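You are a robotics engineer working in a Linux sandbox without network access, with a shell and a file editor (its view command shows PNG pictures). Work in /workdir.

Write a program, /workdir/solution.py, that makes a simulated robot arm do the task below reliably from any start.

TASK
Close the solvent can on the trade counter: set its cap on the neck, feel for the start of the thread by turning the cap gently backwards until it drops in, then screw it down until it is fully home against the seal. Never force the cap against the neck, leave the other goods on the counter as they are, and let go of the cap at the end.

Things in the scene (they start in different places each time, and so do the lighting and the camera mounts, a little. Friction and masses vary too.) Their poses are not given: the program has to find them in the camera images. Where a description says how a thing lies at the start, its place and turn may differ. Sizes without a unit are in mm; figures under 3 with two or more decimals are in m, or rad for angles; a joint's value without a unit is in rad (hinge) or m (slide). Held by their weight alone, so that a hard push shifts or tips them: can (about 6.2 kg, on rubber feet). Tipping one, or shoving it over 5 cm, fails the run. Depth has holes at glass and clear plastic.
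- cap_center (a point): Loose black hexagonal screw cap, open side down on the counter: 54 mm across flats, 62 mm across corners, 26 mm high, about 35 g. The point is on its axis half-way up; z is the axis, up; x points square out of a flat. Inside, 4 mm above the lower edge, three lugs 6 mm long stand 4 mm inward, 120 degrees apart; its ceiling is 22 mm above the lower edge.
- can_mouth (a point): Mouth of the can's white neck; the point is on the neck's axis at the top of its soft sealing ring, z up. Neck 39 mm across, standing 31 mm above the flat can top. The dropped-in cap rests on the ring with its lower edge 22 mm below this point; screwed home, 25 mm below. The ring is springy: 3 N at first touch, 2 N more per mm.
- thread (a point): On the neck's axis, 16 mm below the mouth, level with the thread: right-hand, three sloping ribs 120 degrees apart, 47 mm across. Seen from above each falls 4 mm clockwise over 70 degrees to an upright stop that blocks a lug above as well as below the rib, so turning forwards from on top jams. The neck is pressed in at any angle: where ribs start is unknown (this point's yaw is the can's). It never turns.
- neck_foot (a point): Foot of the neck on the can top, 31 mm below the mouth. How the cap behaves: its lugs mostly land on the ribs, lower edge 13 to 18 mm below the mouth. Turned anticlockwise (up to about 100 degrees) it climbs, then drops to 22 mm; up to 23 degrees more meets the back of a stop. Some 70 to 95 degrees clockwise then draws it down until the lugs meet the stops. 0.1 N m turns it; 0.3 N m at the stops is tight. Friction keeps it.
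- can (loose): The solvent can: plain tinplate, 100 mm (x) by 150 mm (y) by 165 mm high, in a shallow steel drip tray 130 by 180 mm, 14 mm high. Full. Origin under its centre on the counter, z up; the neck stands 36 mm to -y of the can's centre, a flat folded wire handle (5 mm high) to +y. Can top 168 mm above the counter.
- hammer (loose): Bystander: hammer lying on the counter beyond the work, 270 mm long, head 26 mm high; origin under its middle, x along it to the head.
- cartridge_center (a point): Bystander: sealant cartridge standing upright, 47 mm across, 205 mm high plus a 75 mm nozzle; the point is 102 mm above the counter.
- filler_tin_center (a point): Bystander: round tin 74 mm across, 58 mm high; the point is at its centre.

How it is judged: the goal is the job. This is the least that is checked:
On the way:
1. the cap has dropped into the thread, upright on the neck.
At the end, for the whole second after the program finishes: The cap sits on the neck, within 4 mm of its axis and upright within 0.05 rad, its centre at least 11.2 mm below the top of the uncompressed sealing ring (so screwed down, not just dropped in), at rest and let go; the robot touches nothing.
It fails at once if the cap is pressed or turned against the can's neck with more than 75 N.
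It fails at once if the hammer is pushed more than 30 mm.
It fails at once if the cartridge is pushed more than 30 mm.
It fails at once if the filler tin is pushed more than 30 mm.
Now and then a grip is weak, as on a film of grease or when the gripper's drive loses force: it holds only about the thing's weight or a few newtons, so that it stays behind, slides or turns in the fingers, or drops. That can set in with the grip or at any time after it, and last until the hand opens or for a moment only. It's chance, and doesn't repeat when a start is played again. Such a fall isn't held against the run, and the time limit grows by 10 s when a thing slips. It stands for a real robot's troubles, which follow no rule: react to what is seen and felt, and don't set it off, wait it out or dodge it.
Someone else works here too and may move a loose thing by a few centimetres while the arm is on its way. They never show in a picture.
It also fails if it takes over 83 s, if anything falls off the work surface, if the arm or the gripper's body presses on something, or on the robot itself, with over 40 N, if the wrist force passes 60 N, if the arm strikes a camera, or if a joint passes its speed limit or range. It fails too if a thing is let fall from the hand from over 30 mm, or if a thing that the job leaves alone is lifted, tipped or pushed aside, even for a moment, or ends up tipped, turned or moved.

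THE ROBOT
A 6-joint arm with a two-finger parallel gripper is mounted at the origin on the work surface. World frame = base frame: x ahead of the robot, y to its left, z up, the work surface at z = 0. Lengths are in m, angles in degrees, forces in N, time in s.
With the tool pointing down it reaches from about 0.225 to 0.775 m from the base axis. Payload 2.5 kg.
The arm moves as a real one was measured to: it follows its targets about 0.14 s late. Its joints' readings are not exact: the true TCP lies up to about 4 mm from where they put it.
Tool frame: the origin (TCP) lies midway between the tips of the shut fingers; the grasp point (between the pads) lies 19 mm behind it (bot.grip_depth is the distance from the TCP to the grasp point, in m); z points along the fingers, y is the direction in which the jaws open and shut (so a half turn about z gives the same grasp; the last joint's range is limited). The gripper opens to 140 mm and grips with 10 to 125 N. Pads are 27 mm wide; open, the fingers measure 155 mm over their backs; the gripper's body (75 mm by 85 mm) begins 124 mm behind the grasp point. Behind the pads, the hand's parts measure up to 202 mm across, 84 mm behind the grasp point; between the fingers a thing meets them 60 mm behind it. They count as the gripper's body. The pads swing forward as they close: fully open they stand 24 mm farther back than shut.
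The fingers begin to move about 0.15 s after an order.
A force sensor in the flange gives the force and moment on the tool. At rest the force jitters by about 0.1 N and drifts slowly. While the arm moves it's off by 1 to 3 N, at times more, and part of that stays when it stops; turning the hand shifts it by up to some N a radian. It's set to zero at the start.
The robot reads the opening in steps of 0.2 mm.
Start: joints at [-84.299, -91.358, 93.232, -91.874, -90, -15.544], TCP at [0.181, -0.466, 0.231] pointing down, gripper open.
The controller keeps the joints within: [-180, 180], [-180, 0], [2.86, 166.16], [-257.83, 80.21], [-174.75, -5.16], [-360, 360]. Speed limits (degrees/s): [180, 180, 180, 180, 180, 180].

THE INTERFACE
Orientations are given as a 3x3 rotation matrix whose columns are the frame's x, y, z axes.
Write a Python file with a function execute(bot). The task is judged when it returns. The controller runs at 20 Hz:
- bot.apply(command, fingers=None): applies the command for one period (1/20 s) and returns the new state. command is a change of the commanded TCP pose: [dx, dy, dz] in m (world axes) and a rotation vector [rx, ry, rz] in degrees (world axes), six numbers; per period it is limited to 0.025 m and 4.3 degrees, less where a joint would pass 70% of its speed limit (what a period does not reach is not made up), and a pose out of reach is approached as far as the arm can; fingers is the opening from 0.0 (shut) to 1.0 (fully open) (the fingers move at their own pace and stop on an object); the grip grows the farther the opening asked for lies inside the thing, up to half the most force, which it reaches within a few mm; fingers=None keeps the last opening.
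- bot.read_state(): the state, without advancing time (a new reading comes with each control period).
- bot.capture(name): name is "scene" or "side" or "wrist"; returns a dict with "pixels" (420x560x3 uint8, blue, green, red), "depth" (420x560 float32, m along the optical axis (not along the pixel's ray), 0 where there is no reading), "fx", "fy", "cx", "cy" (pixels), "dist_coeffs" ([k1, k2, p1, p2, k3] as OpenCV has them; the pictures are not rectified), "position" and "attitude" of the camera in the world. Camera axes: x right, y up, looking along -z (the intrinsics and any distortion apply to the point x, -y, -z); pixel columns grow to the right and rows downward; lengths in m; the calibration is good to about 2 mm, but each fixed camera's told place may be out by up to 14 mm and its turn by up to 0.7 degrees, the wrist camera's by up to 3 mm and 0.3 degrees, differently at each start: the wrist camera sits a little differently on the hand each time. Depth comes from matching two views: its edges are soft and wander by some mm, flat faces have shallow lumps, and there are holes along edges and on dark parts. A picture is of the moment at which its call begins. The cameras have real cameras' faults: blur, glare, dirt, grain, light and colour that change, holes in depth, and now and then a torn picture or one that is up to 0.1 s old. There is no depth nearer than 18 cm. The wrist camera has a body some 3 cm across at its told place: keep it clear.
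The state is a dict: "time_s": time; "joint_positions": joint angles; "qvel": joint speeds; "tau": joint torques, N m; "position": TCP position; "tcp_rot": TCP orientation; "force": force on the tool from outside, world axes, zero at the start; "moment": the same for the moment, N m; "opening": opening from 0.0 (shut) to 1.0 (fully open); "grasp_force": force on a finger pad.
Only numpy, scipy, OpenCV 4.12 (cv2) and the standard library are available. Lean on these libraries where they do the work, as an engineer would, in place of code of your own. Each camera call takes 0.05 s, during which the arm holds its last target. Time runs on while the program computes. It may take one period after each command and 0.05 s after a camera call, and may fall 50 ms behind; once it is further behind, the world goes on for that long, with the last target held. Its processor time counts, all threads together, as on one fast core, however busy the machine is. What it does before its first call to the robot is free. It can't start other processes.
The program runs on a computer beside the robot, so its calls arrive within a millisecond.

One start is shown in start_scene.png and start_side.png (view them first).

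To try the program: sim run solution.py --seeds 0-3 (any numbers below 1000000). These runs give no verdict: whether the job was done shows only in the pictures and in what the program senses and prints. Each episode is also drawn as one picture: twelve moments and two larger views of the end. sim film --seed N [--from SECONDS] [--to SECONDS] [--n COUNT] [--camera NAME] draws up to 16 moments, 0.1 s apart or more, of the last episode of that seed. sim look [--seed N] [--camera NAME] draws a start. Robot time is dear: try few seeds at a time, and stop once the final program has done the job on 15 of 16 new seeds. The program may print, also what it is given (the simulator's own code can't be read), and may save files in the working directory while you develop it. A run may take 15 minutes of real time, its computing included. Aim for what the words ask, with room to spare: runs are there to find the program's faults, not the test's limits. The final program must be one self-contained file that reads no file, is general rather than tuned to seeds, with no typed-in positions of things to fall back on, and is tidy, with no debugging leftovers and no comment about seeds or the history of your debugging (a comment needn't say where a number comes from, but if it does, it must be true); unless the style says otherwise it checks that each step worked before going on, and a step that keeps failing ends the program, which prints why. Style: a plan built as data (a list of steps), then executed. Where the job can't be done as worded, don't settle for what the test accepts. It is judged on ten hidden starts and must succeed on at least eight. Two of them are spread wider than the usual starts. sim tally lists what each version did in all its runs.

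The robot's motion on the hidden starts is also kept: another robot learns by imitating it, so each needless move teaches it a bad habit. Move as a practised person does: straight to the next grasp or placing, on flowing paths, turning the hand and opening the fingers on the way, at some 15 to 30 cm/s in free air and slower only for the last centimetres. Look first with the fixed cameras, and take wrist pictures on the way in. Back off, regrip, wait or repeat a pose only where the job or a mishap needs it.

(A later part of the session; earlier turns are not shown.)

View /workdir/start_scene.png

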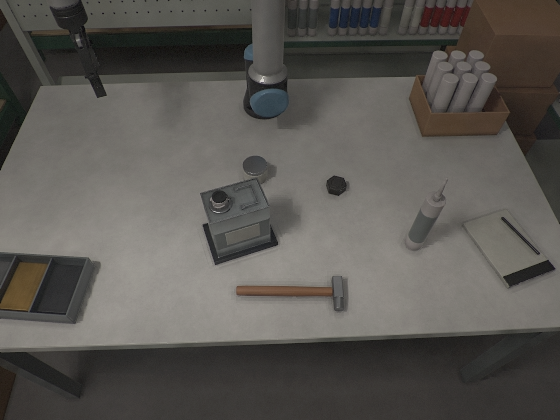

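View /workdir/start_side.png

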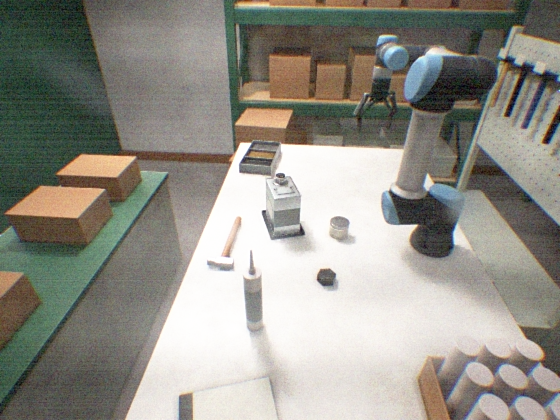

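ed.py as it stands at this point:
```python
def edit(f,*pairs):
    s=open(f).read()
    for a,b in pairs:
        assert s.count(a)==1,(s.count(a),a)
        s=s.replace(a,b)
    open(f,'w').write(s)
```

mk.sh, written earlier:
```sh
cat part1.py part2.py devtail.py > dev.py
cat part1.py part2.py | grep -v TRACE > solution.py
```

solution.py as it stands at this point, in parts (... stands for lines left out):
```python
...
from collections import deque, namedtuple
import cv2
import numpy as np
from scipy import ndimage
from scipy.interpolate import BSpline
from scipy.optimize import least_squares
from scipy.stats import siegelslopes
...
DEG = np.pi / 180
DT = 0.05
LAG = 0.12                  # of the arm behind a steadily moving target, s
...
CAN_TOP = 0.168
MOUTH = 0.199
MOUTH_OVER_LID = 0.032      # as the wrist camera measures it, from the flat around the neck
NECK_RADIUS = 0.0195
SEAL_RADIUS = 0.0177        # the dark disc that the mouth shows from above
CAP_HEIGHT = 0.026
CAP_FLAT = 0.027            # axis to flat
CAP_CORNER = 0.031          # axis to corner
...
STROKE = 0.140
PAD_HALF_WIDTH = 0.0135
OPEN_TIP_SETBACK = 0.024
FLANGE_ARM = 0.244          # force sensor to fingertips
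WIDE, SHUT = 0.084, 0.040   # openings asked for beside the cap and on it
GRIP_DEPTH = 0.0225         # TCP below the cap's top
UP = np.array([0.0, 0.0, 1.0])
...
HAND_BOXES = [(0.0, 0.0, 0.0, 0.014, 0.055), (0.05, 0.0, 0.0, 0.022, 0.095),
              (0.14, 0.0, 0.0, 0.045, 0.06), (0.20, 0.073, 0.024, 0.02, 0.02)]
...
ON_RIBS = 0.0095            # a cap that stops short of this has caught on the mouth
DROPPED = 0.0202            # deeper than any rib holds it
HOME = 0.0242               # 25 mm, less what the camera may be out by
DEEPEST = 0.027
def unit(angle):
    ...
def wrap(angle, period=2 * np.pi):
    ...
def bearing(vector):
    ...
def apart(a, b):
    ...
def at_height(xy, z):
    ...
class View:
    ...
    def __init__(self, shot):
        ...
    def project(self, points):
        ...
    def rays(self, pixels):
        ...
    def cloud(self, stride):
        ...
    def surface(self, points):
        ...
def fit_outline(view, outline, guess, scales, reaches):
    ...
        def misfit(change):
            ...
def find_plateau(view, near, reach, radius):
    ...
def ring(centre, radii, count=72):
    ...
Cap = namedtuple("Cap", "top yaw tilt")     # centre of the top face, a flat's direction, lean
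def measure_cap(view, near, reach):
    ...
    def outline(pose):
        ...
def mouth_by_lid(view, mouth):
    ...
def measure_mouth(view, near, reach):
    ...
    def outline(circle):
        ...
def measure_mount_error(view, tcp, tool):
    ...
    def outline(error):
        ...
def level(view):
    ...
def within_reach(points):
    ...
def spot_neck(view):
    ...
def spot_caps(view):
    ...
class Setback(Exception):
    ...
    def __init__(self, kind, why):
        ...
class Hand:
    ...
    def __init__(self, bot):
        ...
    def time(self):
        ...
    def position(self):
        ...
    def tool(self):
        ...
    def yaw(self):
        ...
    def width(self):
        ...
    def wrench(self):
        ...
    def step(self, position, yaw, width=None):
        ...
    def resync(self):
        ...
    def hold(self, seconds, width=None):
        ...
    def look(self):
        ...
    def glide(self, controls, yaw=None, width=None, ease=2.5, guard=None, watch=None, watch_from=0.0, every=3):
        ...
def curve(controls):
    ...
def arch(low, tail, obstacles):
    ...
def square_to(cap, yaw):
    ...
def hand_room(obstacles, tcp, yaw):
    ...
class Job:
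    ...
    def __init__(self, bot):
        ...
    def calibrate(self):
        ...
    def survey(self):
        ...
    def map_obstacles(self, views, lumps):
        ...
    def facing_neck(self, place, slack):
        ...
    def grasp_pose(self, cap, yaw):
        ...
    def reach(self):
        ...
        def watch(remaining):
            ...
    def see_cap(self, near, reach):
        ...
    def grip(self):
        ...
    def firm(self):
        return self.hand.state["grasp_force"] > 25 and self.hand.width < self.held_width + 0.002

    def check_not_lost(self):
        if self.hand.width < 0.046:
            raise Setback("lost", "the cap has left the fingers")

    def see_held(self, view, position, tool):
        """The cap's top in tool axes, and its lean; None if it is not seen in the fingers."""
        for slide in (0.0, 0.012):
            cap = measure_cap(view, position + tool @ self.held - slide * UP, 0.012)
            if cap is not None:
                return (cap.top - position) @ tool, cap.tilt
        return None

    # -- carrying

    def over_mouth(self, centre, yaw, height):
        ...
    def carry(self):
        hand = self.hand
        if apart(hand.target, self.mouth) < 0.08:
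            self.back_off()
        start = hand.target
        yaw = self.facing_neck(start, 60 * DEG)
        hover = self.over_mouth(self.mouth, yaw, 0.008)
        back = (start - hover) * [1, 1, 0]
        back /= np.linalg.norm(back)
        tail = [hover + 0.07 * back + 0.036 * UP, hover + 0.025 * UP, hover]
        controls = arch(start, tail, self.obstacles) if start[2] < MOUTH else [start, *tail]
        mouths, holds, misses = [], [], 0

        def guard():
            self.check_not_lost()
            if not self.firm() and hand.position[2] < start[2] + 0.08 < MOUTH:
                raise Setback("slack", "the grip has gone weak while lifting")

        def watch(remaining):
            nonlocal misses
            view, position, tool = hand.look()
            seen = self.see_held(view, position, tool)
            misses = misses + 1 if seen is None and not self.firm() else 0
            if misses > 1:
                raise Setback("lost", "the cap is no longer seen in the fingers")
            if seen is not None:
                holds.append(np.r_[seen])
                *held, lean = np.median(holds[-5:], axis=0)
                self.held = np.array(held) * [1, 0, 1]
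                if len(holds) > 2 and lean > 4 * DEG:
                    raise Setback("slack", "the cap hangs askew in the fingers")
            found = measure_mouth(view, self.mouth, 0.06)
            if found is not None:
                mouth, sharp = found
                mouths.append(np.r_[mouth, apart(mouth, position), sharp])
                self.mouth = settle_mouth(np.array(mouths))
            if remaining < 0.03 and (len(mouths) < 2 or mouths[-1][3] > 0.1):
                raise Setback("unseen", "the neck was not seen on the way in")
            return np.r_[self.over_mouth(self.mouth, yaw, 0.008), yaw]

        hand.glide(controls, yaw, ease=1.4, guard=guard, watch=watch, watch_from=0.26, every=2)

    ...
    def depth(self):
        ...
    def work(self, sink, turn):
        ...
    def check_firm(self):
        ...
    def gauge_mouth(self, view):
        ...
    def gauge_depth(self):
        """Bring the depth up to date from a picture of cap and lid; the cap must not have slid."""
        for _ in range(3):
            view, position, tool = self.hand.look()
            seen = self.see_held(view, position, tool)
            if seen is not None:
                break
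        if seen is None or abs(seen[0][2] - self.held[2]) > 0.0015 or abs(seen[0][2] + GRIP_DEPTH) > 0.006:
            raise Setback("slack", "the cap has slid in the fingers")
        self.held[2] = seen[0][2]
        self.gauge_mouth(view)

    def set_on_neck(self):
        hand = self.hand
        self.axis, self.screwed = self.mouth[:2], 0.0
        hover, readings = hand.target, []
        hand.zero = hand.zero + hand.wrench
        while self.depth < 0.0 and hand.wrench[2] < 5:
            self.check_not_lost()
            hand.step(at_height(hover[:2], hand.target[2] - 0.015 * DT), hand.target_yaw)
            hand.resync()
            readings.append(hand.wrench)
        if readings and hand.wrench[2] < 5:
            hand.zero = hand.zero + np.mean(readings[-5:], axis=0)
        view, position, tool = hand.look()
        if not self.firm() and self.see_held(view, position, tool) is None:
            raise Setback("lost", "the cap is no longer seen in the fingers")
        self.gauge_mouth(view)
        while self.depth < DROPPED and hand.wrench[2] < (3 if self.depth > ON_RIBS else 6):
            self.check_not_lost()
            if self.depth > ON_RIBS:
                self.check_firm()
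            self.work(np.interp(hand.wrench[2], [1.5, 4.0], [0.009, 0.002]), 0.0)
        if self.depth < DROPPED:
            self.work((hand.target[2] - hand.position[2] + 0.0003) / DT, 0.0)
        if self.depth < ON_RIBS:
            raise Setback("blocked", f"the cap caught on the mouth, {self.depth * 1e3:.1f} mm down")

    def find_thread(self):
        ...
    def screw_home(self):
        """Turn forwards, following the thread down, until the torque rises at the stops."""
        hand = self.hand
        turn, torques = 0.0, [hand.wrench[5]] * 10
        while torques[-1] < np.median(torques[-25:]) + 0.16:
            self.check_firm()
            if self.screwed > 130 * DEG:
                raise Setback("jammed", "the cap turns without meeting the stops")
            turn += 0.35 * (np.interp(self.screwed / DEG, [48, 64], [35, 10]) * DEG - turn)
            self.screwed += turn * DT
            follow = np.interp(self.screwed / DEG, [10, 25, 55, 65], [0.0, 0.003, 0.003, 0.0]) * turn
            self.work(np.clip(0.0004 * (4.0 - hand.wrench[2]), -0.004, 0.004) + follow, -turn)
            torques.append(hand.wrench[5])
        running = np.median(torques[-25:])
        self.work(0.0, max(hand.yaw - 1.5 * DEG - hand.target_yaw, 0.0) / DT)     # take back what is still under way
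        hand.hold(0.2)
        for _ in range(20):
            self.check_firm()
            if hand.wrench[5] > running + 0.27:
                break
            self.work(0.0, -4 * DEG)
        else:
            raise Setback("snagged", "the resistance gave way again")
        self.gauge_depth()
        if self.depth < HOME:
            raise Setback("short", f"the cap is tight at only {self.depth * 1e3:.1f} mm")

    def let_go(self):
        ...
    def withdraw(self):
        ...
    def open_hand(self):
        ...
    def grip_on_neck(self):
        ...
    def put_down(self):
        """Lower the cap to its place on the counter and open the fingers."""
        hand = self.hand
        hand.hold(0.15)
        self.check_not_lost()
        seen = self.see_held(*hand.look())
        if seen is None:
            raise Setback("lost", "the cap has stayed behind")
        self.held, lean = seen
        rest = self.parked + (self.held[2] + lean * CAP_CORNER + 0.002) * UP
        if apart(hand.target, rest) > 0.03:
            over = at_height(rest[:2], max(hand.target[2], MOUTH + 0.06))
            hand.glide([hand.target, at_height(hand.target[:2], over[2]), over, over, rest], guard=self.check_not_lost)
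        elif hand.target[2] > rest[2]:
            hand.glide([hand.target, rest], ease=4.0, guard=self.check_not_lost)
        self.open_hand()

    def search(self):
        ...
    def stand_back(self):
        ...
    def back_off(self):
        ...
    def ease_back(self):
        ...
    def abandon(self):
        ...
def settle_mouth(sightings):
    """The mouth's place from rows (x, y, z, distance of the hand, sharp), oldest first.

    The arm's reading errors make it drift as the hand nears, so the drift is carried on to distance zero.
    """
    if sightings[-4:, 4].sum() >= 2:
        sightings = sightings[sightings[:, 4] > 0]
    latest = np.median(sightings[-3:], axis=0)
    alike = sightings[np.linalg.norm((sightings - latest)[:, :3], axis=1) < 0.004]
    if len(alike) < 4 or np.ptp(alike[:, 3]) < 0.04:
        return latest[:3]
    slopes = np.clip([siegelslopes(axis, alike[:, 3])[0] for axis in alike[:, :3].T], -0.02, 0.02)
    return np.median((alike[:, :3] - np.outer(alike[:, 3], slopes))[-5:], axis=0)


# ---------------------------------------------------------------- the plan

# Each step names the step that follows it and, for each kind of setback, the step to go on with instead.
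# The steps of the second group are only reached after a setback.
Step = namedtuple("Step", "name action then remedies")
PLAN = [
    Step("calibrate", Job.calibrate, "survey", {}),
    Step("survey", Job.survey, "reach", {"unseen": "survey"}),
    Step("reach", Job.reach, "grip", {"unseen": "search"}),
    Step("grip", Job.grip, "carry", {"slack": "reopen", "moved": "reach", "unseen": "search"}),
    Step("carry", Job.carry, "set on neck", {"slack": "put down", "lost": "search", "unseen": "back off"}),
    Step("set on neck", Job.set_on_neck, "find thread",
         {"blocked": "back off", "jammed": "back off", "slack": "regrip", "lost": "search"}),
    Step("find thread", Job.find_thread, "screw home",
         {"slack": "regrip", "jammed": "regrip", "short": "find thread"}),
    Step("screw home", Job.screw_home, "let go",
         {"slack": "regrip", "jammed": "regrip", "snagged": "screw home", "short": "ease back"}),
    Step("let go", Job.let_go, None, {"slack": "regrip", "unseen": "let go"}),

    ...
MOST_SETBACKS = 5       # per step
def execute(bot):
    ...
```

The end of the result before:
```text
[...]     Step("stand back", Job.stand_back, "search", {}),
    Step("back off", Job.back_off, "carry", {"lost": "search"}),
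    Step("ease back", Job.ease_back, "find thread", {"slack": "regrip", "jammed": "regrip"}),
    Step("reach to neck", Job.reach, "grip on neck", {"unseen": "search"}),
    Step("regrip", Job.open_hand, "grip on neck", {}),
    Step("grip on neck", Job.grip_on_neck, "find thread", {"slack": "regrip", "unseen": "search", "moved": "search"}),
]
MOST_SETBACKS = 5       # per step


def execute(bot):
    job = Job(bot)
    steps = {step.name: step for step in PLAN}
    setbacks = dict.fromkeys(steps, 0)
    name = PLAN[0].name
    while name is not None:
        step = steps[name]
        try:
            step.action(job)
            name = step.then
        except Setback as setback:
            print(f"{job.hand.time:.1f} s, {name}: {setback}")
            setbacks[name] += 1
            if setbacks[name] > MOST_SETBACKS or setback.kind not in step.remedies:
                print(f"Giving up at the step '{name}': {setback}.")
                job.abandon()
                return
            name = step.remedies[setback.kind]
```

```bash
cd /workdir; python3 - <<'E'
from ed import edit
edit('part2.py',
("""    def see_held(self, view, position, tool):
        \"\"\"The cap's top in tool axes, and its lean; None if it is not seen in the fingers.\"\"\"
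""","""    def see_held(self, view, position, tool):
        \"\"\"The cap's top in tool axes, and its lean; None if it is only felt in the fingers, not seen.\"\"\"
"""),
("""                return (cap.top - position) @ tool, cap.tilt
        return None
""","""                return (cap.top - position) @ tool, cap.tilt
        if self.hand.state["grasp_force"] < 0.1:
            raise Setback("lost", "the cap is neither seen nor felt in the fingers")
        return None
"""),
("mouths, holds, misses = [], [], 0","mouths, holds = [], []"),
("            nonlocal misses\n",""),
("""            misses = misses + 1 if seen is None and not self.firm() else 0
            if misses > 1:
                raise Setback("lost", "the cap is no longer seen in the fingers")
""",""),
("""        if not self.firm() and self.see_held(view, position, tool) is None:
            raise Setback("lost", "the cap is no longer seen in the fingers")
""","""        self.see_held(view, position, tool)
"""),
("""        seen = self.see_held(*hand.look())
        if seen is None:
            raise Setback("lost", "the cap has stayed behind")
        self.held, lean = seen
""","""        self.held, lean = self.see_held(*hand.look()) or (self.held, 0.0)
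"""),
("measure_mouth(view, self.mouth, 0.06)","measure_mouth(view, self.mouth, 0.06 if mouths or remaining > 0.14 else 0.1)"),
("""            if self.screwed > 130 * DEG:
""","""            if self.screwed > 130 * DEG:
                self.screwed = 64 * DEG
"""),
('''{"slack": "regrip", "jammed": "regrip", "short": "find thread"}''','''{"slack": "regrip", "jammed": "regrip", "lost": "regrip", "short": "find thread"}'''),
('''"jammed": "regrip", "snagged"''','''"jammed": "regrip", "lost": "regrip", "snagged"'''),
)
E
sh mk.sh; mkinj(){ (cat dev.py; echo "KIND,WHEN,AFTER='$2','$3',$4"; cat inj.py) > $1.py; }
mkinj i1 slack carry 1.9; mkinj i4 slack carry 1.4; mkinj i6 slack carry 0.05
for a in "i1 22" "i4 18" "i6 19"; do set -- $a; sim run $1.py --seeds $2 | grep -v "^ *resync"; done; rm d/r*; sim run dev.py --seeds 23-28 | grep -v drawn
```

```text
seed 22: ran (17.47 s, 0.57 s of it while the program computed)
  peaks (forces smoothed over 0.04 s; joint_speed as a share of its limit): {'wrist_N': 6.71, 'joint_speed': 0.41}
  printed:
    inject at 6.2167 [0.565 0.072 0.245]
    6.6 s, carry: the cap is neither seen nor felt in the fingers
    7.7 s, search: no upright cap is in sight
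    9.5 s, search: no upright cap is in sight
    10.2 s, search: no upright cap is in sight
    12.2 s, reach: the cap is not under the hand
    13.0 s, search: no upright cap is in sight
    15.4 s, search: no upright cap is in sight
    16.1 s, search: no upright cap is in sight
    Giving up at the step 'search': no upright cap is in sight.
    55005 calibrate@0.0 survey@0.1 reach@0.2 grip@3.8 carry@4.3 search@6.6 stand back@7.7 search@9.0 stand back@9.5 search@9.6 stand back@10.2 search@10.3 reach@10.8 search@12.2 stand back@13.0 search@14.9 stand back@15.4 search@15.6
seed 22 drawn, picture: /workdir/pics/film_76_22.png
1 run
seed 18: ran (15.28 s, 0.53 s of it while the program computed)
  peaks (forces smoothed over 0.04 s; joint_speed as a share of its limit): {'wrist_N': 7.27, 'joint_speed': 0.28}; upsets: ['cap was moved 35 mm at 2.8 s']
  printed:
    inject at 6.1083 [0.523 0.077 0.238]
    6.6 s, carry: the cap is neither seen nor felt in the fingers
    7.5 s, search: no upright cap is in sight
    9.2 s, search: no upright cap is in sight
    9.8 s, search: no upright cap is in sight
    10.4 s, search: no upright cap is in sight
    11.0 s, search: no upright cap is in sight
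    12.9 s, reach: the cap is not under the hand
    13.9 s, search: no upright cap is in sight
    Giving up at the step 'search': no upright cap is in sight.
    60003 calibrate@0.0 survey@0.1 reach@0.2 grip@4.3 carry@4.7 search@6.6 stand back@7.5 search@8.7 stand back@9.2 search@9.3 stand back@9.8 search@9.9 stand back@10.4 search@10.5 stand back@11.1 search@11.2 reach@11.5 search@12.9
seed 18 drawn, picture: /workdir/pics/film_77_18.png
1 run
seed 19: ran (22.97 s, 0.17 s of it while the program computed)
  peaks (forces smoothed over 0.04 s; joint_speed as a share of its limit): {'wrist_N': 8.21, 'joint_speed': 0.25}
  printed:
    inject at 4.275 [ 0.554 -0.031  0.004]
    4.5 s, carry: the grip has gone weak while lifting
    4.7 s, put down: the cap is neither seen nor felt in the fingers
    Cap screwed home and let go, its lower edge 24.7 mm below the mouth.
    73990 calibrate@0.0 survey@0.1 reach@0.3 grip@3.7 carry@4.2 put down@4.5 search@4.7 reach@5.5 grip@6.6 carry@7.1 set on neck@10.2 [d=17.9 yaw=47 ax=[-0.   0.1] F=8.3 Mz=0.03] find thread@12.8 [d=22.0 yaw=110 ax=[-0.1  1.2] F=4.2 Mz=-0.01] screw home@16.9 [d=24.8 yaw=37 ax=[-0.2  1.2] F=3.5 Mz=0.62] let go@20.2
seed 19 drawn, picture: /workdir/pics/film_78_19.png
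1 run
seed 23: ran (18.32 s, 0.17 s of it while the program computed)
  peaks (forces smoothed over 0.04 s; joint_speed as a share of its limit): {'wrist_N': 7.33, 'joint_speed': 0.32}; upsets: ['cap was moved 27 mm at 2.4 s']
  printed:
    Cap screwed home and let go, its lower edge 24.6 mm below the mouth.
    48623 calibrate@0.0 survey@0.1 reach@0.2 grip@4.3 carry@4.7 set on neck@8.1 [d=14.2 yaw=-94 ax=[-0.  0.] F=5.6 Mz=-0.02] find thread@10.3 [d=21.9 yaw=-85 ax=[-0.  0.] F=3.4 Mz=-0.01] screw home@12.3 [d=24.6 yaw=-158 ax=[-0.1 -0.2] F=5.2 Mz=0.48] let go@15.5
    resync [0. 0. 0. 0.] mouths [(6, 5, 34)]
seed 24: ran (21.68 s, 0.08 s of it while the program computed)
  peaks (forces smoothed over 0.04 s; joint_speed as a share of its limit): {'wrist_N': 7.78, 'joint_speed': 0.33}; upsets: ['cap was moved 35 mm at 2.2 s']
  printed:
    Cap screwed home and let go, its lower edge 25.2 mm below the mouth.
    60521 calibrate@0.0 survey@0.1 reach@0.2 grip@4.0 carry@4.4 set on neck@7.9 [d=14.3 yaw=-86 ax=[-0.  0.] F=6.2 Mz=0.01] find thread@10.1 [d=22.3 yaw=-8 ax=[-0.1 -0.8] F=3.0 Mz=0.02] screw home@15.6 [d=25.2 yaw=-82 ax=[ 0.  -0.8] F=4.1 Mz=0.59] let go@19.0
    resync [0. 0. 0. 0.] mouths [(5, 4, 44)]
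seed 25: ran (18.64 s, 0.09 s of it while the program computed)
  peaks (forces smoothed over 0.04 s; joint_speed as a share of its limit): {'wrist_N': 8.22, 'joint_speed': 0.4}
  printed:
    Cap screwed home and let go, its lower edge 24.9 mm below the mouth.
    51211 calibrate@0.0 survey@0.1 reach@0.2 grip@3.3 carry@3.7 set on neck@7.0 [d=16.5 yaw=53 ax=[0. 0.] F=6.7 Mz=-0.00] find thread@9.4 [d=22.5 yaw=94 ax=[0.5 0.1] F=2.9 Mz=0.01] screw home@12.7 [d=25.0 yaw=22 ax=[0.3 0.5] F=2.9 Mz=0.49] let go@15.9
    resync [0. 0. 0. 0.] mouths [(7, 3, 36)]
seed 26: ran (18.43 s, 0.08 s of it while the program computed)
  peaks (forces smoothed over 0.04 s; joint_speed as a share of its limit): {'wrist_N': 7.93, 'joint_speed': 0.38}
  printed:
    Cap screwed home and let go, its lower edge 24.7 mm below the mouth.
    57370 calibrate@0.0 survey@0.1 reach@0.2 grip@4.0 carry@4.5 set on neck@7.8 [d=14.6 yaw=-96 ax=[-0.  0.] F=7.7 Mz=-0.02] find thread@10.1 [d=22.4 yaw=-84 ax=[-0.2 -0.1] F=3.1 Mz=-0.02] screw home@12.5 [d=24.8 yaw=-157 ax=[-1.  -0.9] F=5.1 Mz=0.48] let go@15.7
    resync [0. 0. 0. 0.] mouths [(5, 3, 42)]
seed 27: ran (21.67 s, 0.12 s of it while the program computed)
  peaks (forces smoothed over 0.04 s; joint_speed as a share of its limit): {'wrist_N': 8.37, 'joint_speed': 0.57}; upsets: ['cap was moved 32 mm at 2.6 s']
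  printed:
    Cap screwed home and let go, its lower edge 24.7 mm below the mouth.
    68336 calibrate@0.0 survey@0.1 reach@0.3 grip@4.4 carry@4.8 set on neck@9.0 [d=18.3 yaw=-101 ax=[-0.  0.] F=9.0 Mz=-0.02] find thread@11.6 [d=22.3 yaw=-38 ax=[-0.1 -0.4] F=3.4 Mz=-0.01] screw home@15.8 [d=25.1 yaw=-110 ax=[ 0.  -0.3] F=4.4 Mz=0.58] let go@19.0
    resync [0. 0. 0. 0.] mouths [(6, 4, 35)]
seed 28: ran (18.93 s, 0.08 s of it while the program computed)
  peaks (forces smoothed over 0.04 s; joint_speed as a share of its limit): {'wrist_N': 8.25, 'joint_speed': 0.28}
  printed:
    Cap screwed home and let go, its lower edge 24.9 mm below the mouth.
    44270 calibrate@0.0 survey@0.1 reach@0.2 grip@3.2 carry@3.7 set on neck@7.2 [d=20.3 yaw=42 ax=[0. 0.] F=0.5 Mz=-0.00] find thread@10.1 [d=22.3 yaw=42 ax=[0. 0.] F=3.4 Mz=-0.01] screw home@10.5 [d=25.3 yaw=-55 ax=[-0.1 -0.1] F=5.2 Mz=0.40] let go@16.2
    resync [0. 0. 0. 0.] mouths [(7, 6, 48)]
6 run
```

View /workdir/pics/film_77_18.png

View /workdir/pics/film_76_22.png

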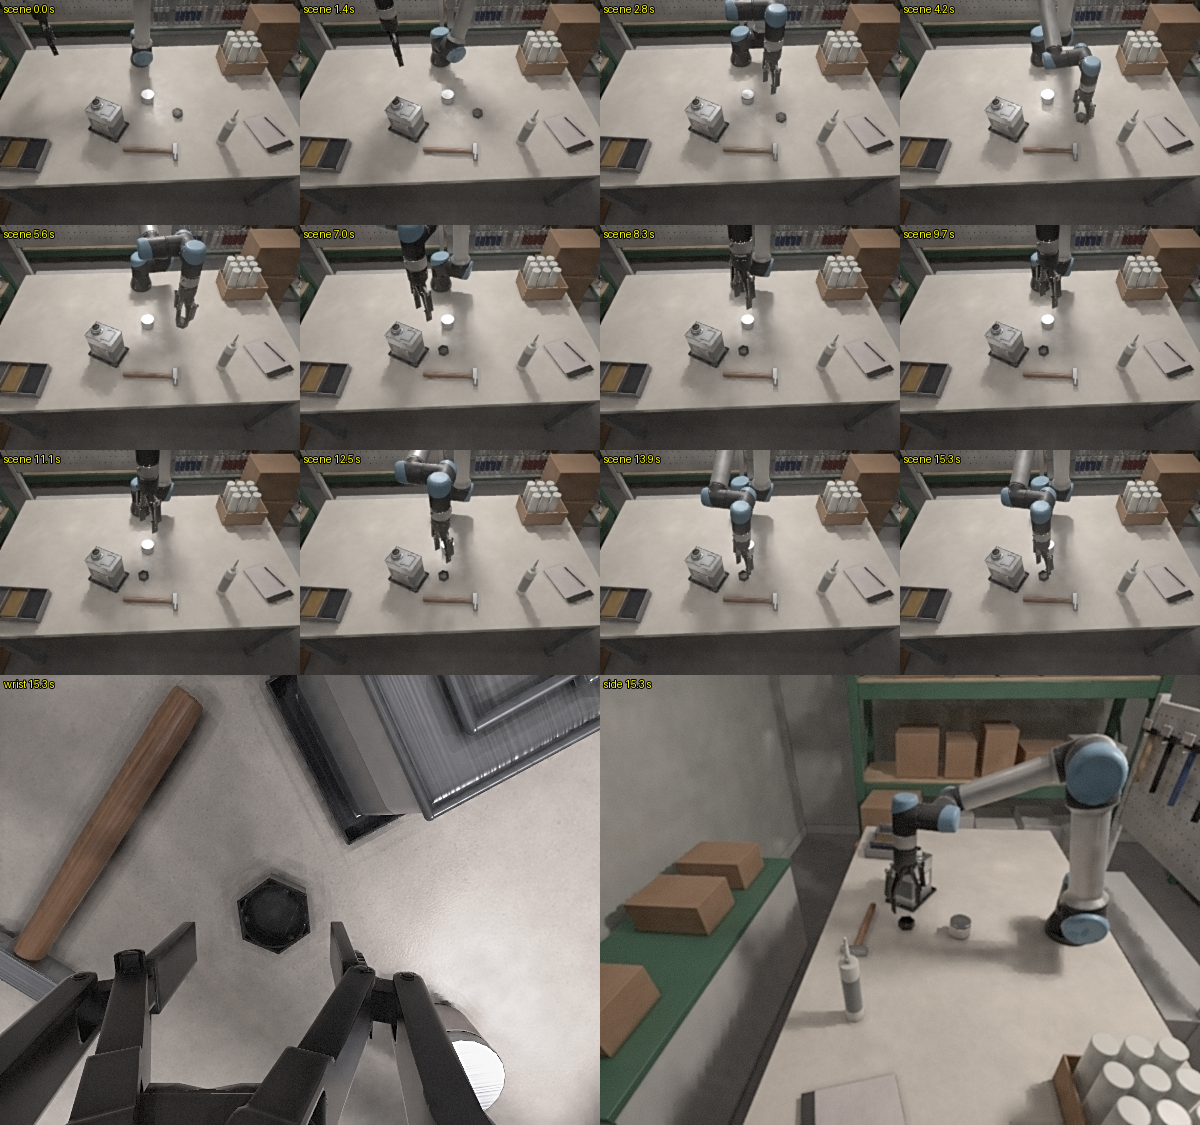

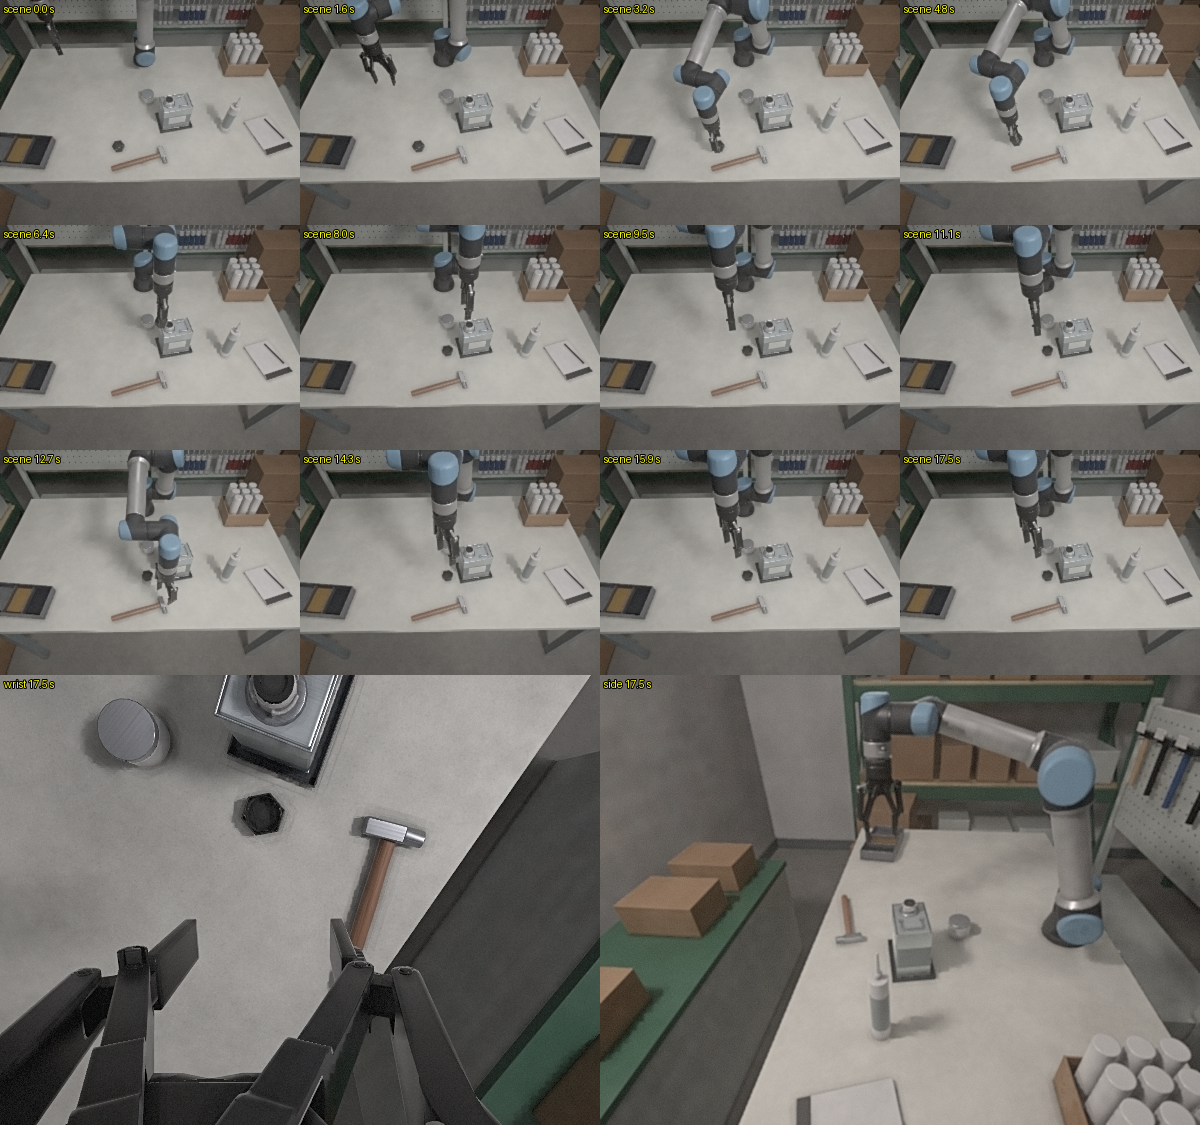

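```bash
cd /workdir; sed -n '1,/^# -* moving/p' solution.py; awk 'length>120' solution.py; grep -nE "TRACE|DBG|seed|pickle|open\(" solution.py
```

```bash
cd /workdir; sim run solution.py --seeds 2000-2015
```

```text
"""Close the solvent can: pick up the cap, set it on the neck, turn it backwards
until it drops into the thread, screw it home and let go.

Lengths are in m and angles in rad unless a name or comment says otherwise.
The job is the list PLAN at the end of the file.
"""
from collections import deque, namedtuple

import cv2
import numpy as np
from scipy import ndimage
from scipy.interpolate import BSpline
from scipy.optimize import least_squares
from scipy.stats import siegelslopes

cv2.setNumThreads(1)
DEG = np.pi / 180
DT = 0.05
LAG = 0.12                  # of the arm behind a steadily moving target, s

# The things.
CAN_TOP = 0.168
MOUTH = 0.199
MOUTH_OVER_LID = 0.032      # as the wrist camera measures it, from the flat around the neck
NECK_RADIUS = 0.0195
SEAL_RADIUS = 0.0177        # the dark disc that the mouth shows from above
CAP_HEIGHT = 0.026
CAP_FLAT = 0.027            # axis to flat
CAP_CORNER = 0.031          # axis to corner

# The hand.
STROKE = 0.140
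PAD_HALF_WIDTH = 0.0135
OPEN_TIP_SETBACK = 0.024
FLANGE_ARM = 0.244          # force sensor to fingertips
WIDE, SHUT = 0.084, 0.040   # openings asked for beside the cap and on it
GRIP_DEPTH = 0.0225         # TCP below the cap's top
UP = np.array([0.0, 0.0, 1.0])
# Boxes around the hand: lowest height above the TCP, then centre and half size along tool x and y.
HAND_BOXES = [(0.0, 0.0, 0.0, 0.014, 0.055), (0.05, 0.0, 0.0, 0.022, 0.095),
              (0.14, 0.0, 0.0, 0.045, 0.06), (0.20, 0.073, 0.024, 0.02, 0.02)]

# Depths of the cap's lower edge below the mouth.
ON_RIBS = 0.0095            # a cap that stops short of this has caught on the mouth
DROPPED = 0.0202            # deeper than any rib holds it
HOME = 0.0242               # 25 mm, less what the camera may be out by
DEEPEST = 0.027


def unit(angle):
    return np.stack([np.cos(angle), np.sin(angle)], axis=-1)


def wrap(angle, period=2 * np.pi):
    return (angle + period / 2) % period - period / 2


def bearing(vector):
    return np.arctan2(vector[1], vector[0])


def apart(a, b):
    """Distance as seen from above."""
    return np.linalg.norm(a[..., :2] - b[..., :2], axis=-1)


def at_height(xy, z):
    xy = np.asarray(xy, float)
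    return np.concatenate([xy, np.full(xy.shape[:-1] + (1,), z)], axis=-1)


# ---------------------------------------------------------------- seeing

class View:
    """One picture with its camera model."""

    def __init__(self, shot):
        self.depth = shot["depth"]
        self.gray = shot["pixels"][..., 1].astype(np.float32)
        self.matrix = np.array([[shot["fx"], 0, shot["cx"]], [0, shot["fy"], shot["cy"]], [0, 0, 1]])
        self.distortion = np.asarray(shot["dist_coeffs"], float)
        self.position = np.array(shot["position"], float)
        self.axes = np.array(shot["attitude"], float) @ np.diag([1.0, -1.0, -1.0])

    def project(self, points):
        points = np.asarray(points, float)
        local = (points.reshape(-1, 3) - self.position) @ self.axes
        x, y = (local[:, :2] / np.maximum(local[:, 2:], 0.01)).T
        k1, k2, p1, p2, k3 = self.distortion
        r2 = np.minimum(x * x + y * y, 1.5)
        radial = 1 + r2 * (k1 + r2 * (k2 + r2 * k3))
        bent = np.stack([x * radial + 2 * p1 * x * y + p2 * (r2 + 2 * x * x),
                         y * radial + 2 * p2 * x * y + p1 * (r2 + 2 * y * y)], axis=-1)
        pixels = bent * np.diag(self.matrix)[:2] + self.matrix[:2, 2]
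        return pixels.reshape(points.shape[:-1] + (2,))

    def rays(self, pixels):
        flat = np.asarray(pixels, np.float32).reshape(-1, 1, 2)
        ideal = cv2.undistortPoints(flat, self.matrix, self.distortion).reshape(-1, 2)
        return at_height(ideal, 1.0) @ self.axes.T

    def cloud(self, stride):
        depth = self.depth[::stride, ::stride]
        rows, cols = np.nonzero(depth > 0)
        return self.position + self.rays(np.c_[cols, rows] * stride) * depth[rows, cols, None]

    def surface(self, points):
        """The surface points seen in the directions of the given points; NaN without depth."""
        cols, rows = np.moveaxis(self.project(points), -1, 0)
        depth = ndimage.map_coordinates(self.depth, [rows, cols], order=0)
        sight = points - self.position
        scale = np.where(depth > 0, depth, np.nan) / (sight @ self.axes[:, 2])
        return self.position + sight * scale[..., None]


def fit_outline(view, outline, guess, scales, reaches):
    """Fit a dark shape to the picture's edges.

    outline(parameters) gives points on the shape's border and their outward directions.
    Returns the parameters and the share of the border that lies on an edge.
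    """
    parameters = np.array(guess, float)
    for reach in reaches:
        points, outward = outline(parameters)
        pixels = view.project(points)
        normals = view.project(points + 0.001 * outward) - pixels
        normals /= np.linalg.norm(normals, axis=1, keepdims=True)
        offsets = np.arange(-reach - 1, reach + 1.01, 0.25)
        lines = pixels[:, None] + normals[:, None] * offsets[:, None]
        profiles = ndimage.map_coordinates(view.gray, [lines[..., 1], lines[..., 0]], order=1)
        rise = ndimage.gaussian_filter1d(profiles, 2.5, axis=1, order=1)[:, 4:-4]
        strength = rise.max(axis=1)
        sharp = strength > max(0.25 * np.median(strength), 0.3)
        if sharp.sum() < 12:
            return parameters, 0.0
        edges = pixels + normals * offsets[4:-4][rise.argmax(axis=1), None]

        def misfit(change):
            border = view.project(outline(parameters + change * scales)[0])
            return np.sum((border - edges) * normals, axis=1)[sharp]

        fit = least_squares(misfit, np.zeros(3), loss="soft_l1" if reach > 2 else "cauchy",
                            f_scale=0.5, xtol=1e-3, ftol=1e-3, max_nfev=12)
        parameters = parameters + fit.x * scales
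    return parameters, np.sum(np.abs(fit.fun) < 0.8) / len(points)


def find_plateau(view, near, reach, radius):
    """Centre of the raised flat of the given inscribed radius within reach of a point, or None."""
    cell = 0.0015
    span = np.arange(-reach - radius, reach + radius, cell)
    grid = np.stack(np.meshgrid(span, span, indexing="ij"), axis=-1) + near[:2]
    centre, level = None, near[2]
    for tolerance in (0.012, 0.005):
        heights = view.surface(at_height(grid, level))[..., 2]
        flat = np.abs(heights - level) < tolerance
        solid = ndimage.binary_fill_holes(ndimage.binary_closing(flat, iterations=2))
        inset = ndimage.distance_transform_edt(solid) * cell
        if not 0.7 * radius < inset.max() < 1.3 * radius:
            return None
        centre = grid[inset > inset.max() - cell].mean(axis=0)
        core = flat & (np.linalg.norm(grid - centre, axis=-1) < 0.9 * radius)
        if core.sum() < 40:
            return None
        level = np.median(heights[core])
    return np.r_[centre, level]


def ring(centre, radii, count=72):
    directions = unit(np.arange(count) * 2 * np.pi / count)
    return at_height(centre[:2] + np.multiply.outer(radii, directions), centre[2])


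Cap = namedtuple("Cap", "top yaw tilt")     # centre of the top face, a flat's direction, lean


def measure_cap(view, near, reach):
    """The cap's pose from a wrist picture, or None."""
    top = find_plateau(view, near, reach, CAP_FLAT)
    if top is None:
        return None
    face = view.surface(ring(top, np.linspace(0.003, 0.022, 10))).reshape(-1, 3) - top
    face = face[np.abs(face[:, 2]) < 0.008]
    if len(face) < 100:
        return None
    plane = np.linalg.lstsq(at_height(face[:, :2], 1.0), face[:, 2], rcond=None)[0]
    top[2] += plane[2]
    rim = view.surface(ring(top, np.linspace(0.026, 0.033, 8)))[..., 2]
    corners = np.fft.fft(np.mean(np.abs(rim - top[2]) < 0.004, axis=0), norm="forward")[6]
    yaw = -np.angle(-corners) / 6
    sides = np.repeat(np.arange(6) * 60 * DEG, 12)
    along = np.tile(np.linspace(-0.012, 0.012, 12), 6)[:, None]

    def outline(pose):
        outward = unit(pose[2] + sides)
        border = pose[:2] + CAP_FLAT * outward + along * unit(pose[2] + sides + 90 * DEG)
        return at_height(border, top[2]), at_height(outward, 0.0)

    pose, share = fit_outline(view, outline, [*top[:2], yaw], [0.001, 0.001, 2 * DEG], (3.5, 1.5))
    tilt = np.hypot(*plane[:2])
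    if share >= 0.4:
        return Cap(np.r_[pose[:2], top[2]], pose[2], tilt)
    return Cap(top, yaw, tilt) if abs(corners) > 0.07 else None     # glare: go by the shape in depth alone


def mouth_by_lid(view, mouth):
    """The mouth with its height taken from the lid around it, which the cap does not hide; or None."""
    lid = view.surface(ring(mouth - MOUTH_OVER_LID * UP, np.linspace(0.035, 0.041, 4)))[..., 2]
    heights = lid[np.abs(lid + MOUTH_OVER_LID - mouth[2]) < 0.006] + MOUTH_OVER_LID
    return at_height(mouth[:2], np.median(heights)) if len(heights) >= 30 else None


def measure_mouth(view, near, reach):
    """Centre of the mouth from a wrist picture and whether its rim was sharp (else it is by depth alone), or None."""
    centre = find_plateau(view, near, reach, NECK_RADIUS)
    if centre is None:
        return None
    centre = mouth_by_lid(view, centre)
    if centre is None:
        return None
    clear = ~(view.surface(ring(centre, [0.017, 0.024]))[..., 2] > centre[2] + 0.006).any(axis=0)
    if clear.mean() < 0.7:
        return None
    outward = unit(np.arange(72) * 5 * DEG)[clear]

    def outline(circle):
        return at_height(circle[:2] + circle[2] * outward, centre[2]), at_height(outward, 0.0)

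    circle, share = fit_outline(view, outline, [*centre[:2], SEAL_RADIUS], 0.001, (4, 1.5))
    if share < 0.6 or abs(circle[2] - SEAL_RADIUS) > 0.001:
        return centre, False
    return np.r_[circle[:2], centre[2]], True


def measure_mount_error(view, tcp, tool):
    """Error of the wrist camera's told place (tool axes), from the tips of the open fingers."""
    points, outward = [], []
    for side in (-1, 1):
        y, z = side * STROKE / 2, -OPEN_TIP_SETBACK
        for x in np.linspace(-0.011, 0.011, 12):
            points.append([x, y, z])
            outward.append([0, -side, 0])
        for inward in np.linspace(0.0015, 0.005, 8):
            points.append([PAD_HALF_WIDTH, y + side * inward, z])
            outward.append([1, 0, 0])
        for back in np.linspace(0.003, 0.018, 8):
            points.append([-PAD_HALF_WIDTH, y, z - back])
            outward.append([-1, -0.7 * side, 0])
    points, outward = np.array(points), np.array(outward, float)

    def outline(error):
        return tcp + (points + error) @ tool.T, outward @ tool.T

    return fit_outline(view, outline, np.zeros(3), 0.002, (10, 4, 1.5))


def level(view):
    """Shift a fixed camera's view so that the counter lies at z = 0."""
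    points = view.cloud(6)
    ahead = (points[:, 0] > 0.2) & (np.hypot(*points[:, :2].T) < 0.75) & (np.abs(points[:, 2]) < 0.04)
    view.position[2] -= np.median(points[ahead, 2])
    return view


def within_reach(points):
    radius = np.hypot(points[..., 0], points[..., 1])
    return (radius > 0.2) & (radius < 0.85) & (points[..., 0] > 0)


def spot_neck(view):
    """Rough place of the mouth in a fixed camera's view: the bump on a can-sized flat top."""
    points = view.cloud(2)
    points = points[within_reach(points) & (points[:, 2] > CAN_TOP - 0.02) & (points[:, 2] < 0.3)]
    cells = ((points[:, :2] + [0, 0.85]) / 0.01).astype(int)
    lid = np.zeros((86, 171), bool)
    lid[tuple(cells[points[:, 2] < CAN_TOP + 0.015].T)] = True
    labels, count = ndimage.label(ndimage.binary_opening(ndimage.binary_closing(lid), np.ones((3, 3))))
    found = []
    for label in range(1, count + 1):
        patch = ndimage.binary_fill_holes(ndimage.binary_closing(labels == label, iterations=3))
        top = points[patch[tuple(cells.T)]]
        if 70 < patch.sum() < 260 and np.mean(top[:, 2] > MOUTH + 0.02) < 0.1:
            bump = top[top[:, 2] >= np.percentile(top[:, 2], 94)]
            found.append((abs(patch.sum() - 150), at_height(np.median(bump[:, :2], axis=0), MOUTH)))
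    return min(found, key=lambda item: item[0])[1] if found else None


def spot_caps(view):
    """Cap-sized lumps on the counter in a fixed camera's view, as (score, top); the cap scores about 1."""
    grid = np.stack(np.meshgrid(np.arange(0.1, 0.85, 0.006), np.arange(-0.7, 0.7, 0.006), indexing="ij"), axis=-1)
    heights = np.nan_to_num(view.surface(at_height(grid, CAP_HEIGHT))[..., 2]).clip(-0.01, 0.05)
    lumps = ndimage.gaussian_filter(heights, 2.5) - ndimage.gaussian_filter(heights, 7)
    peaks = (lumps == ndimage.maximum_filter(lumps, 7)) & (lumps > 0.003) & within_reach(grid)
    patches = ndimage.label(ndimage.gaussian_filter(heights, 1) > 0.01)[0]
    found = []
    for top, patch in zip(at_height(grid[peaks], CAP_HEIGHT), patches[peaks]):
        inner, outer = ring(top, [0.006, 0.011, 0.016], 24), ring(top, [0.05, 0.056], 24)
        face, floor = view.surface(inner)[..., 2], view.surface(outer)[..., 2]
        face, open_floor = face[np.isfinite(face)], floor < 0.045
        if len(face) < 20 or open_floor.mean() < 0.55:
            continue
        low, high = np.percentile(face, [15, 90]) - np.median(floor[open_floor])
        clutter = np.percentile(floor[open_floor], 92) - np.median(floor[open_floor])
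        if high > CAP_HEIGHT + 0.01:
            continue
        shade, light = (np.median(ndimage.map_coordinates(view.gray, view.project(points).T[::-1], order=1))
                        for points in (inner.reshape(-1, 3), outer[open_floor]))
        darkness = np.interp(shade / max(light, 1.0), [0.5, 1.0], [1.0, 0.4])
        alone = 1.0 if np.ptp(grid[patches == patch], axis=0).max() < 0.2 else 0.6
        found.append((min(low - clutter, 0.015) / 0.015 * darkness * alone * open_floor.mean(), top))
    return found


# ---------------------------------------------------------------- moving
```

```text
seed 2000: ran (19.07 s, 0.07 s of it while the program computed)
  peaks (forces smoothed over 0.04 s; joint_speed as a share of its limit): {'wrist_N': 8.3, 'joint_speed': 0.28}; upsets: ['cap was moved 18 mm at 2.3 s']
  printed:
    Cap screwed home and let go, its lower edge 24.7 mm below the mouth.
seed 2001: ran (19.76 s, 0.06 s of it while the program computed)
  peaks (forces smoothed over 0.04 s; joint_speed as a share of its limit): {'wrist_N': 9.11, 'joint_speed': 0.4}
  printed:
    Cap screwed home and let go, its lower edge 24.8 mm below the mouth.
seed 2002: ran (22.73 s, 0.08 s of it while the program computed)
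  peaks (forces smoothed over 0.04 s; joint_speed as a share of its limit): {'wrist_N': 8.03, 'joint_speed': 0.25}
  printed:
    3.9 s, carry: the grip has gone weak while lifting
    Cap screwed home and let go, its lower edge 24.9 mm below the mouth.
seed 2003: ran (17.5 s, 0.05 s of it while the program computed)
  peaks (forces smoothed over 0.04 s; joint_speed as a share of its limit): {'wrist_N': 9.53, 'joint_speed': 0.28}
  printed:
    Cap screwed home and let go, its lower edge 25.0 mm below the mouth.
seed 2004: ran (19.52 s, 0.12 s of it while the program computed)
  peaks (forces smoothed over 0.04 s; joint_speed as a share of its limit): {'wrist_N': 7.13, 'joint_speed': 0.4}; upsets: ['cap was moved 35 mm at 2.4 s']
  printed:
    Cap screwed home and let go, its lower edge 24.8 mm below the mouth.
seed 2005: ran (19.91 s, 0.11 s of it while the program computed)
  peaks (forces smoothed over 0.04 s; joint_speed as a share of its limit): {'wrist_N': 7.21, 'joint_speed': 0.25}; upsets: ['cap was moved 27 mm at 3.3 s']
  printed:
    Cap screwed home and let go, its lower edge 24.6 mm below the mouth.
seed 2006: ran (20.4 s, 0.1 s of it while the program computed)
  peaks (forces smoothed over 0.04 s; joint_speed as a share of its limit): {'wrist_N': 7.39, 'joint_speed': 0.45}; upsets: ['cap was moved 24 mm at 2.7 s']
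  printed:
    Cap screwed home and let go, its lower edge 24.5 mm below the mouth.
seed 2007: ran (18.26 s, 0.06 s of it while the program computed)
  peaks (forces smoothed over 0.04 s; joint_speed as a share of its limit): {'wrist_N': 9.21, 'joint_speed': 0.41}; upsets: ['cap was moved 34 mm at 1.3 s']
  printed:
    Cap screwed home and let go, its lower edge 24.6 mm below the mouth.
seed 2008: ran (21.98 s, 0.08 s of it while the program computed)
  peaks (forces smoothed over 0.04 s; joint_speed as a share of its limit): {'wrist_N': 8.07, 'joint_speed': 0.24}
  printed:
    Cap screwed home and let go, its lower edge 24.9 mm below the mouth.
seed 2009: ran (18.84 s, 0.09 s of it while the program computed)
  peaks (forces smoothed over 0.04 s; joint_speed as a share of its limit): {'wrist_N': 7.78, 'joint_speed': 0.3}; upsets: ['cap was moved 31 mm at 1.7 s']
  printed:
    Cap screwed home and let go, its lower edge 24.6 mm below the mouth.
seed 2010: ran (20.57 s, 0.07 s of it while the program computed)
  peaks (forces smoothed over 0.04 s; joint_speed as a share of its limit): {'wrist_N': 7.83, 'joint_speed': 0.36}
  printed:
    Cap screwed home and let go, its lower edge 24.6 mm below the mouth.
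seed 2011: ran (20.52 s, 0.07 s of it while the program computed)
  peaks (forces smoothed over 0.04 s; joint_speed as a share of its limit): {'wrist_N': 7.72, 'joint_speed': 0.24}; upsets: ['cap was moved 30 mm at 2.5 s']
  printed:
    4.5 s, carry: the grip has gone weak while lifting
    Cap screwed home and let go, its lower edge 24.9 mm below the mouth.
seed 2012: ran (20.97 s, 0.07 s of it while the program computed)
  peaks (forces smoothed over 0.04 s; joint_speed as a share of its limit): {'wrist_N': 8.16, 'joint_speed': 0.4}
  printed:
    Cap screwed home and let go, its lower edge 24.5 mm below the mouth.
seed 2013: ran (20.29 s, 0.09 s of it while the program computed)
  peaks (forces smoothed over 0.04 s; joint_speed as a share of its limit): {'wrist_N': 8.18, 'joint_speed': 0.41}; upsets: ['cap was moved 24 mm at 2.3 s']
  printed:
    Cap screwed home and let go, its lower edge 24.8 mm below the mouth.
seed 2014: ran (17.78 s, 0.08 s of it while the program computed)
  peaks (forces smoothed over 0.04 s; joint_speed as a share of its limit): {'wrist_N': 7.68, 'joint_speed': 0.25}; upsets: ['cap was moved 28 mm at 1.7 s']
  printed:
    Cap screwed home and let go, its lower edge 24.8 mm below the mouth.
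seed 2015: ran (21.28 s, 0.08 s of it while the program computed)
  peaks (forces smoothed over 0.04 s; joint_speed as a share of its limit): {'wrist_N': 10.61, 'joint_speed': 0.37}; upsets: ['cap was moved 31 mm at 2.2 s']
  printed:
    4.8 s, grip: poor grip: 62 N at 57.8 mm
    Cap screwed home and let go, its lower edge 24.9 mm below the mouth.
seed 2000 drawn, picture: /workdir/pics/film_100_2000.png
seed 2001 drawn, picture: /workdir/pics/film_100_2001.png
seed 2002 drawn, picture: /workdir/pics/film_100_2002.png
seed 2003 drawn, picture: /workdir/pics/film_100_2003.png
seed 2004 drawn, picture: /workdir/pics/film_100_2004.png
seed 2005 drawn, picture: /workdir/pics/film_100_2005.png
seed 2006 drawn, picture: /workdir/pics/film_100_2006.png
seed 2007 drawn, picture: /workdir/pics/film_100_2007.png
seed 2008 drawn, picture: /workdir/pics/film_100_2008.png
seed 2009 drawn, picture: /workdir/pics/film_100_2009.png
seed 2010 drawn, picture: /workdir/pics/film_100_2010.png
seed 2011 drawn, picture: /workdir/pics/film_100_2011.png
seed 2012 drawn, picture: /workdir/pics/film_100_2012.png
seed 2013 drawn, picture: /workdir/pics/film_100_2013.png
seed 2014 drawn, picture: /workdir/pics/film_100_2014.png
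seed 2015 drawn, picture: /workdir/pics/film_100_2015.png
16 run
```

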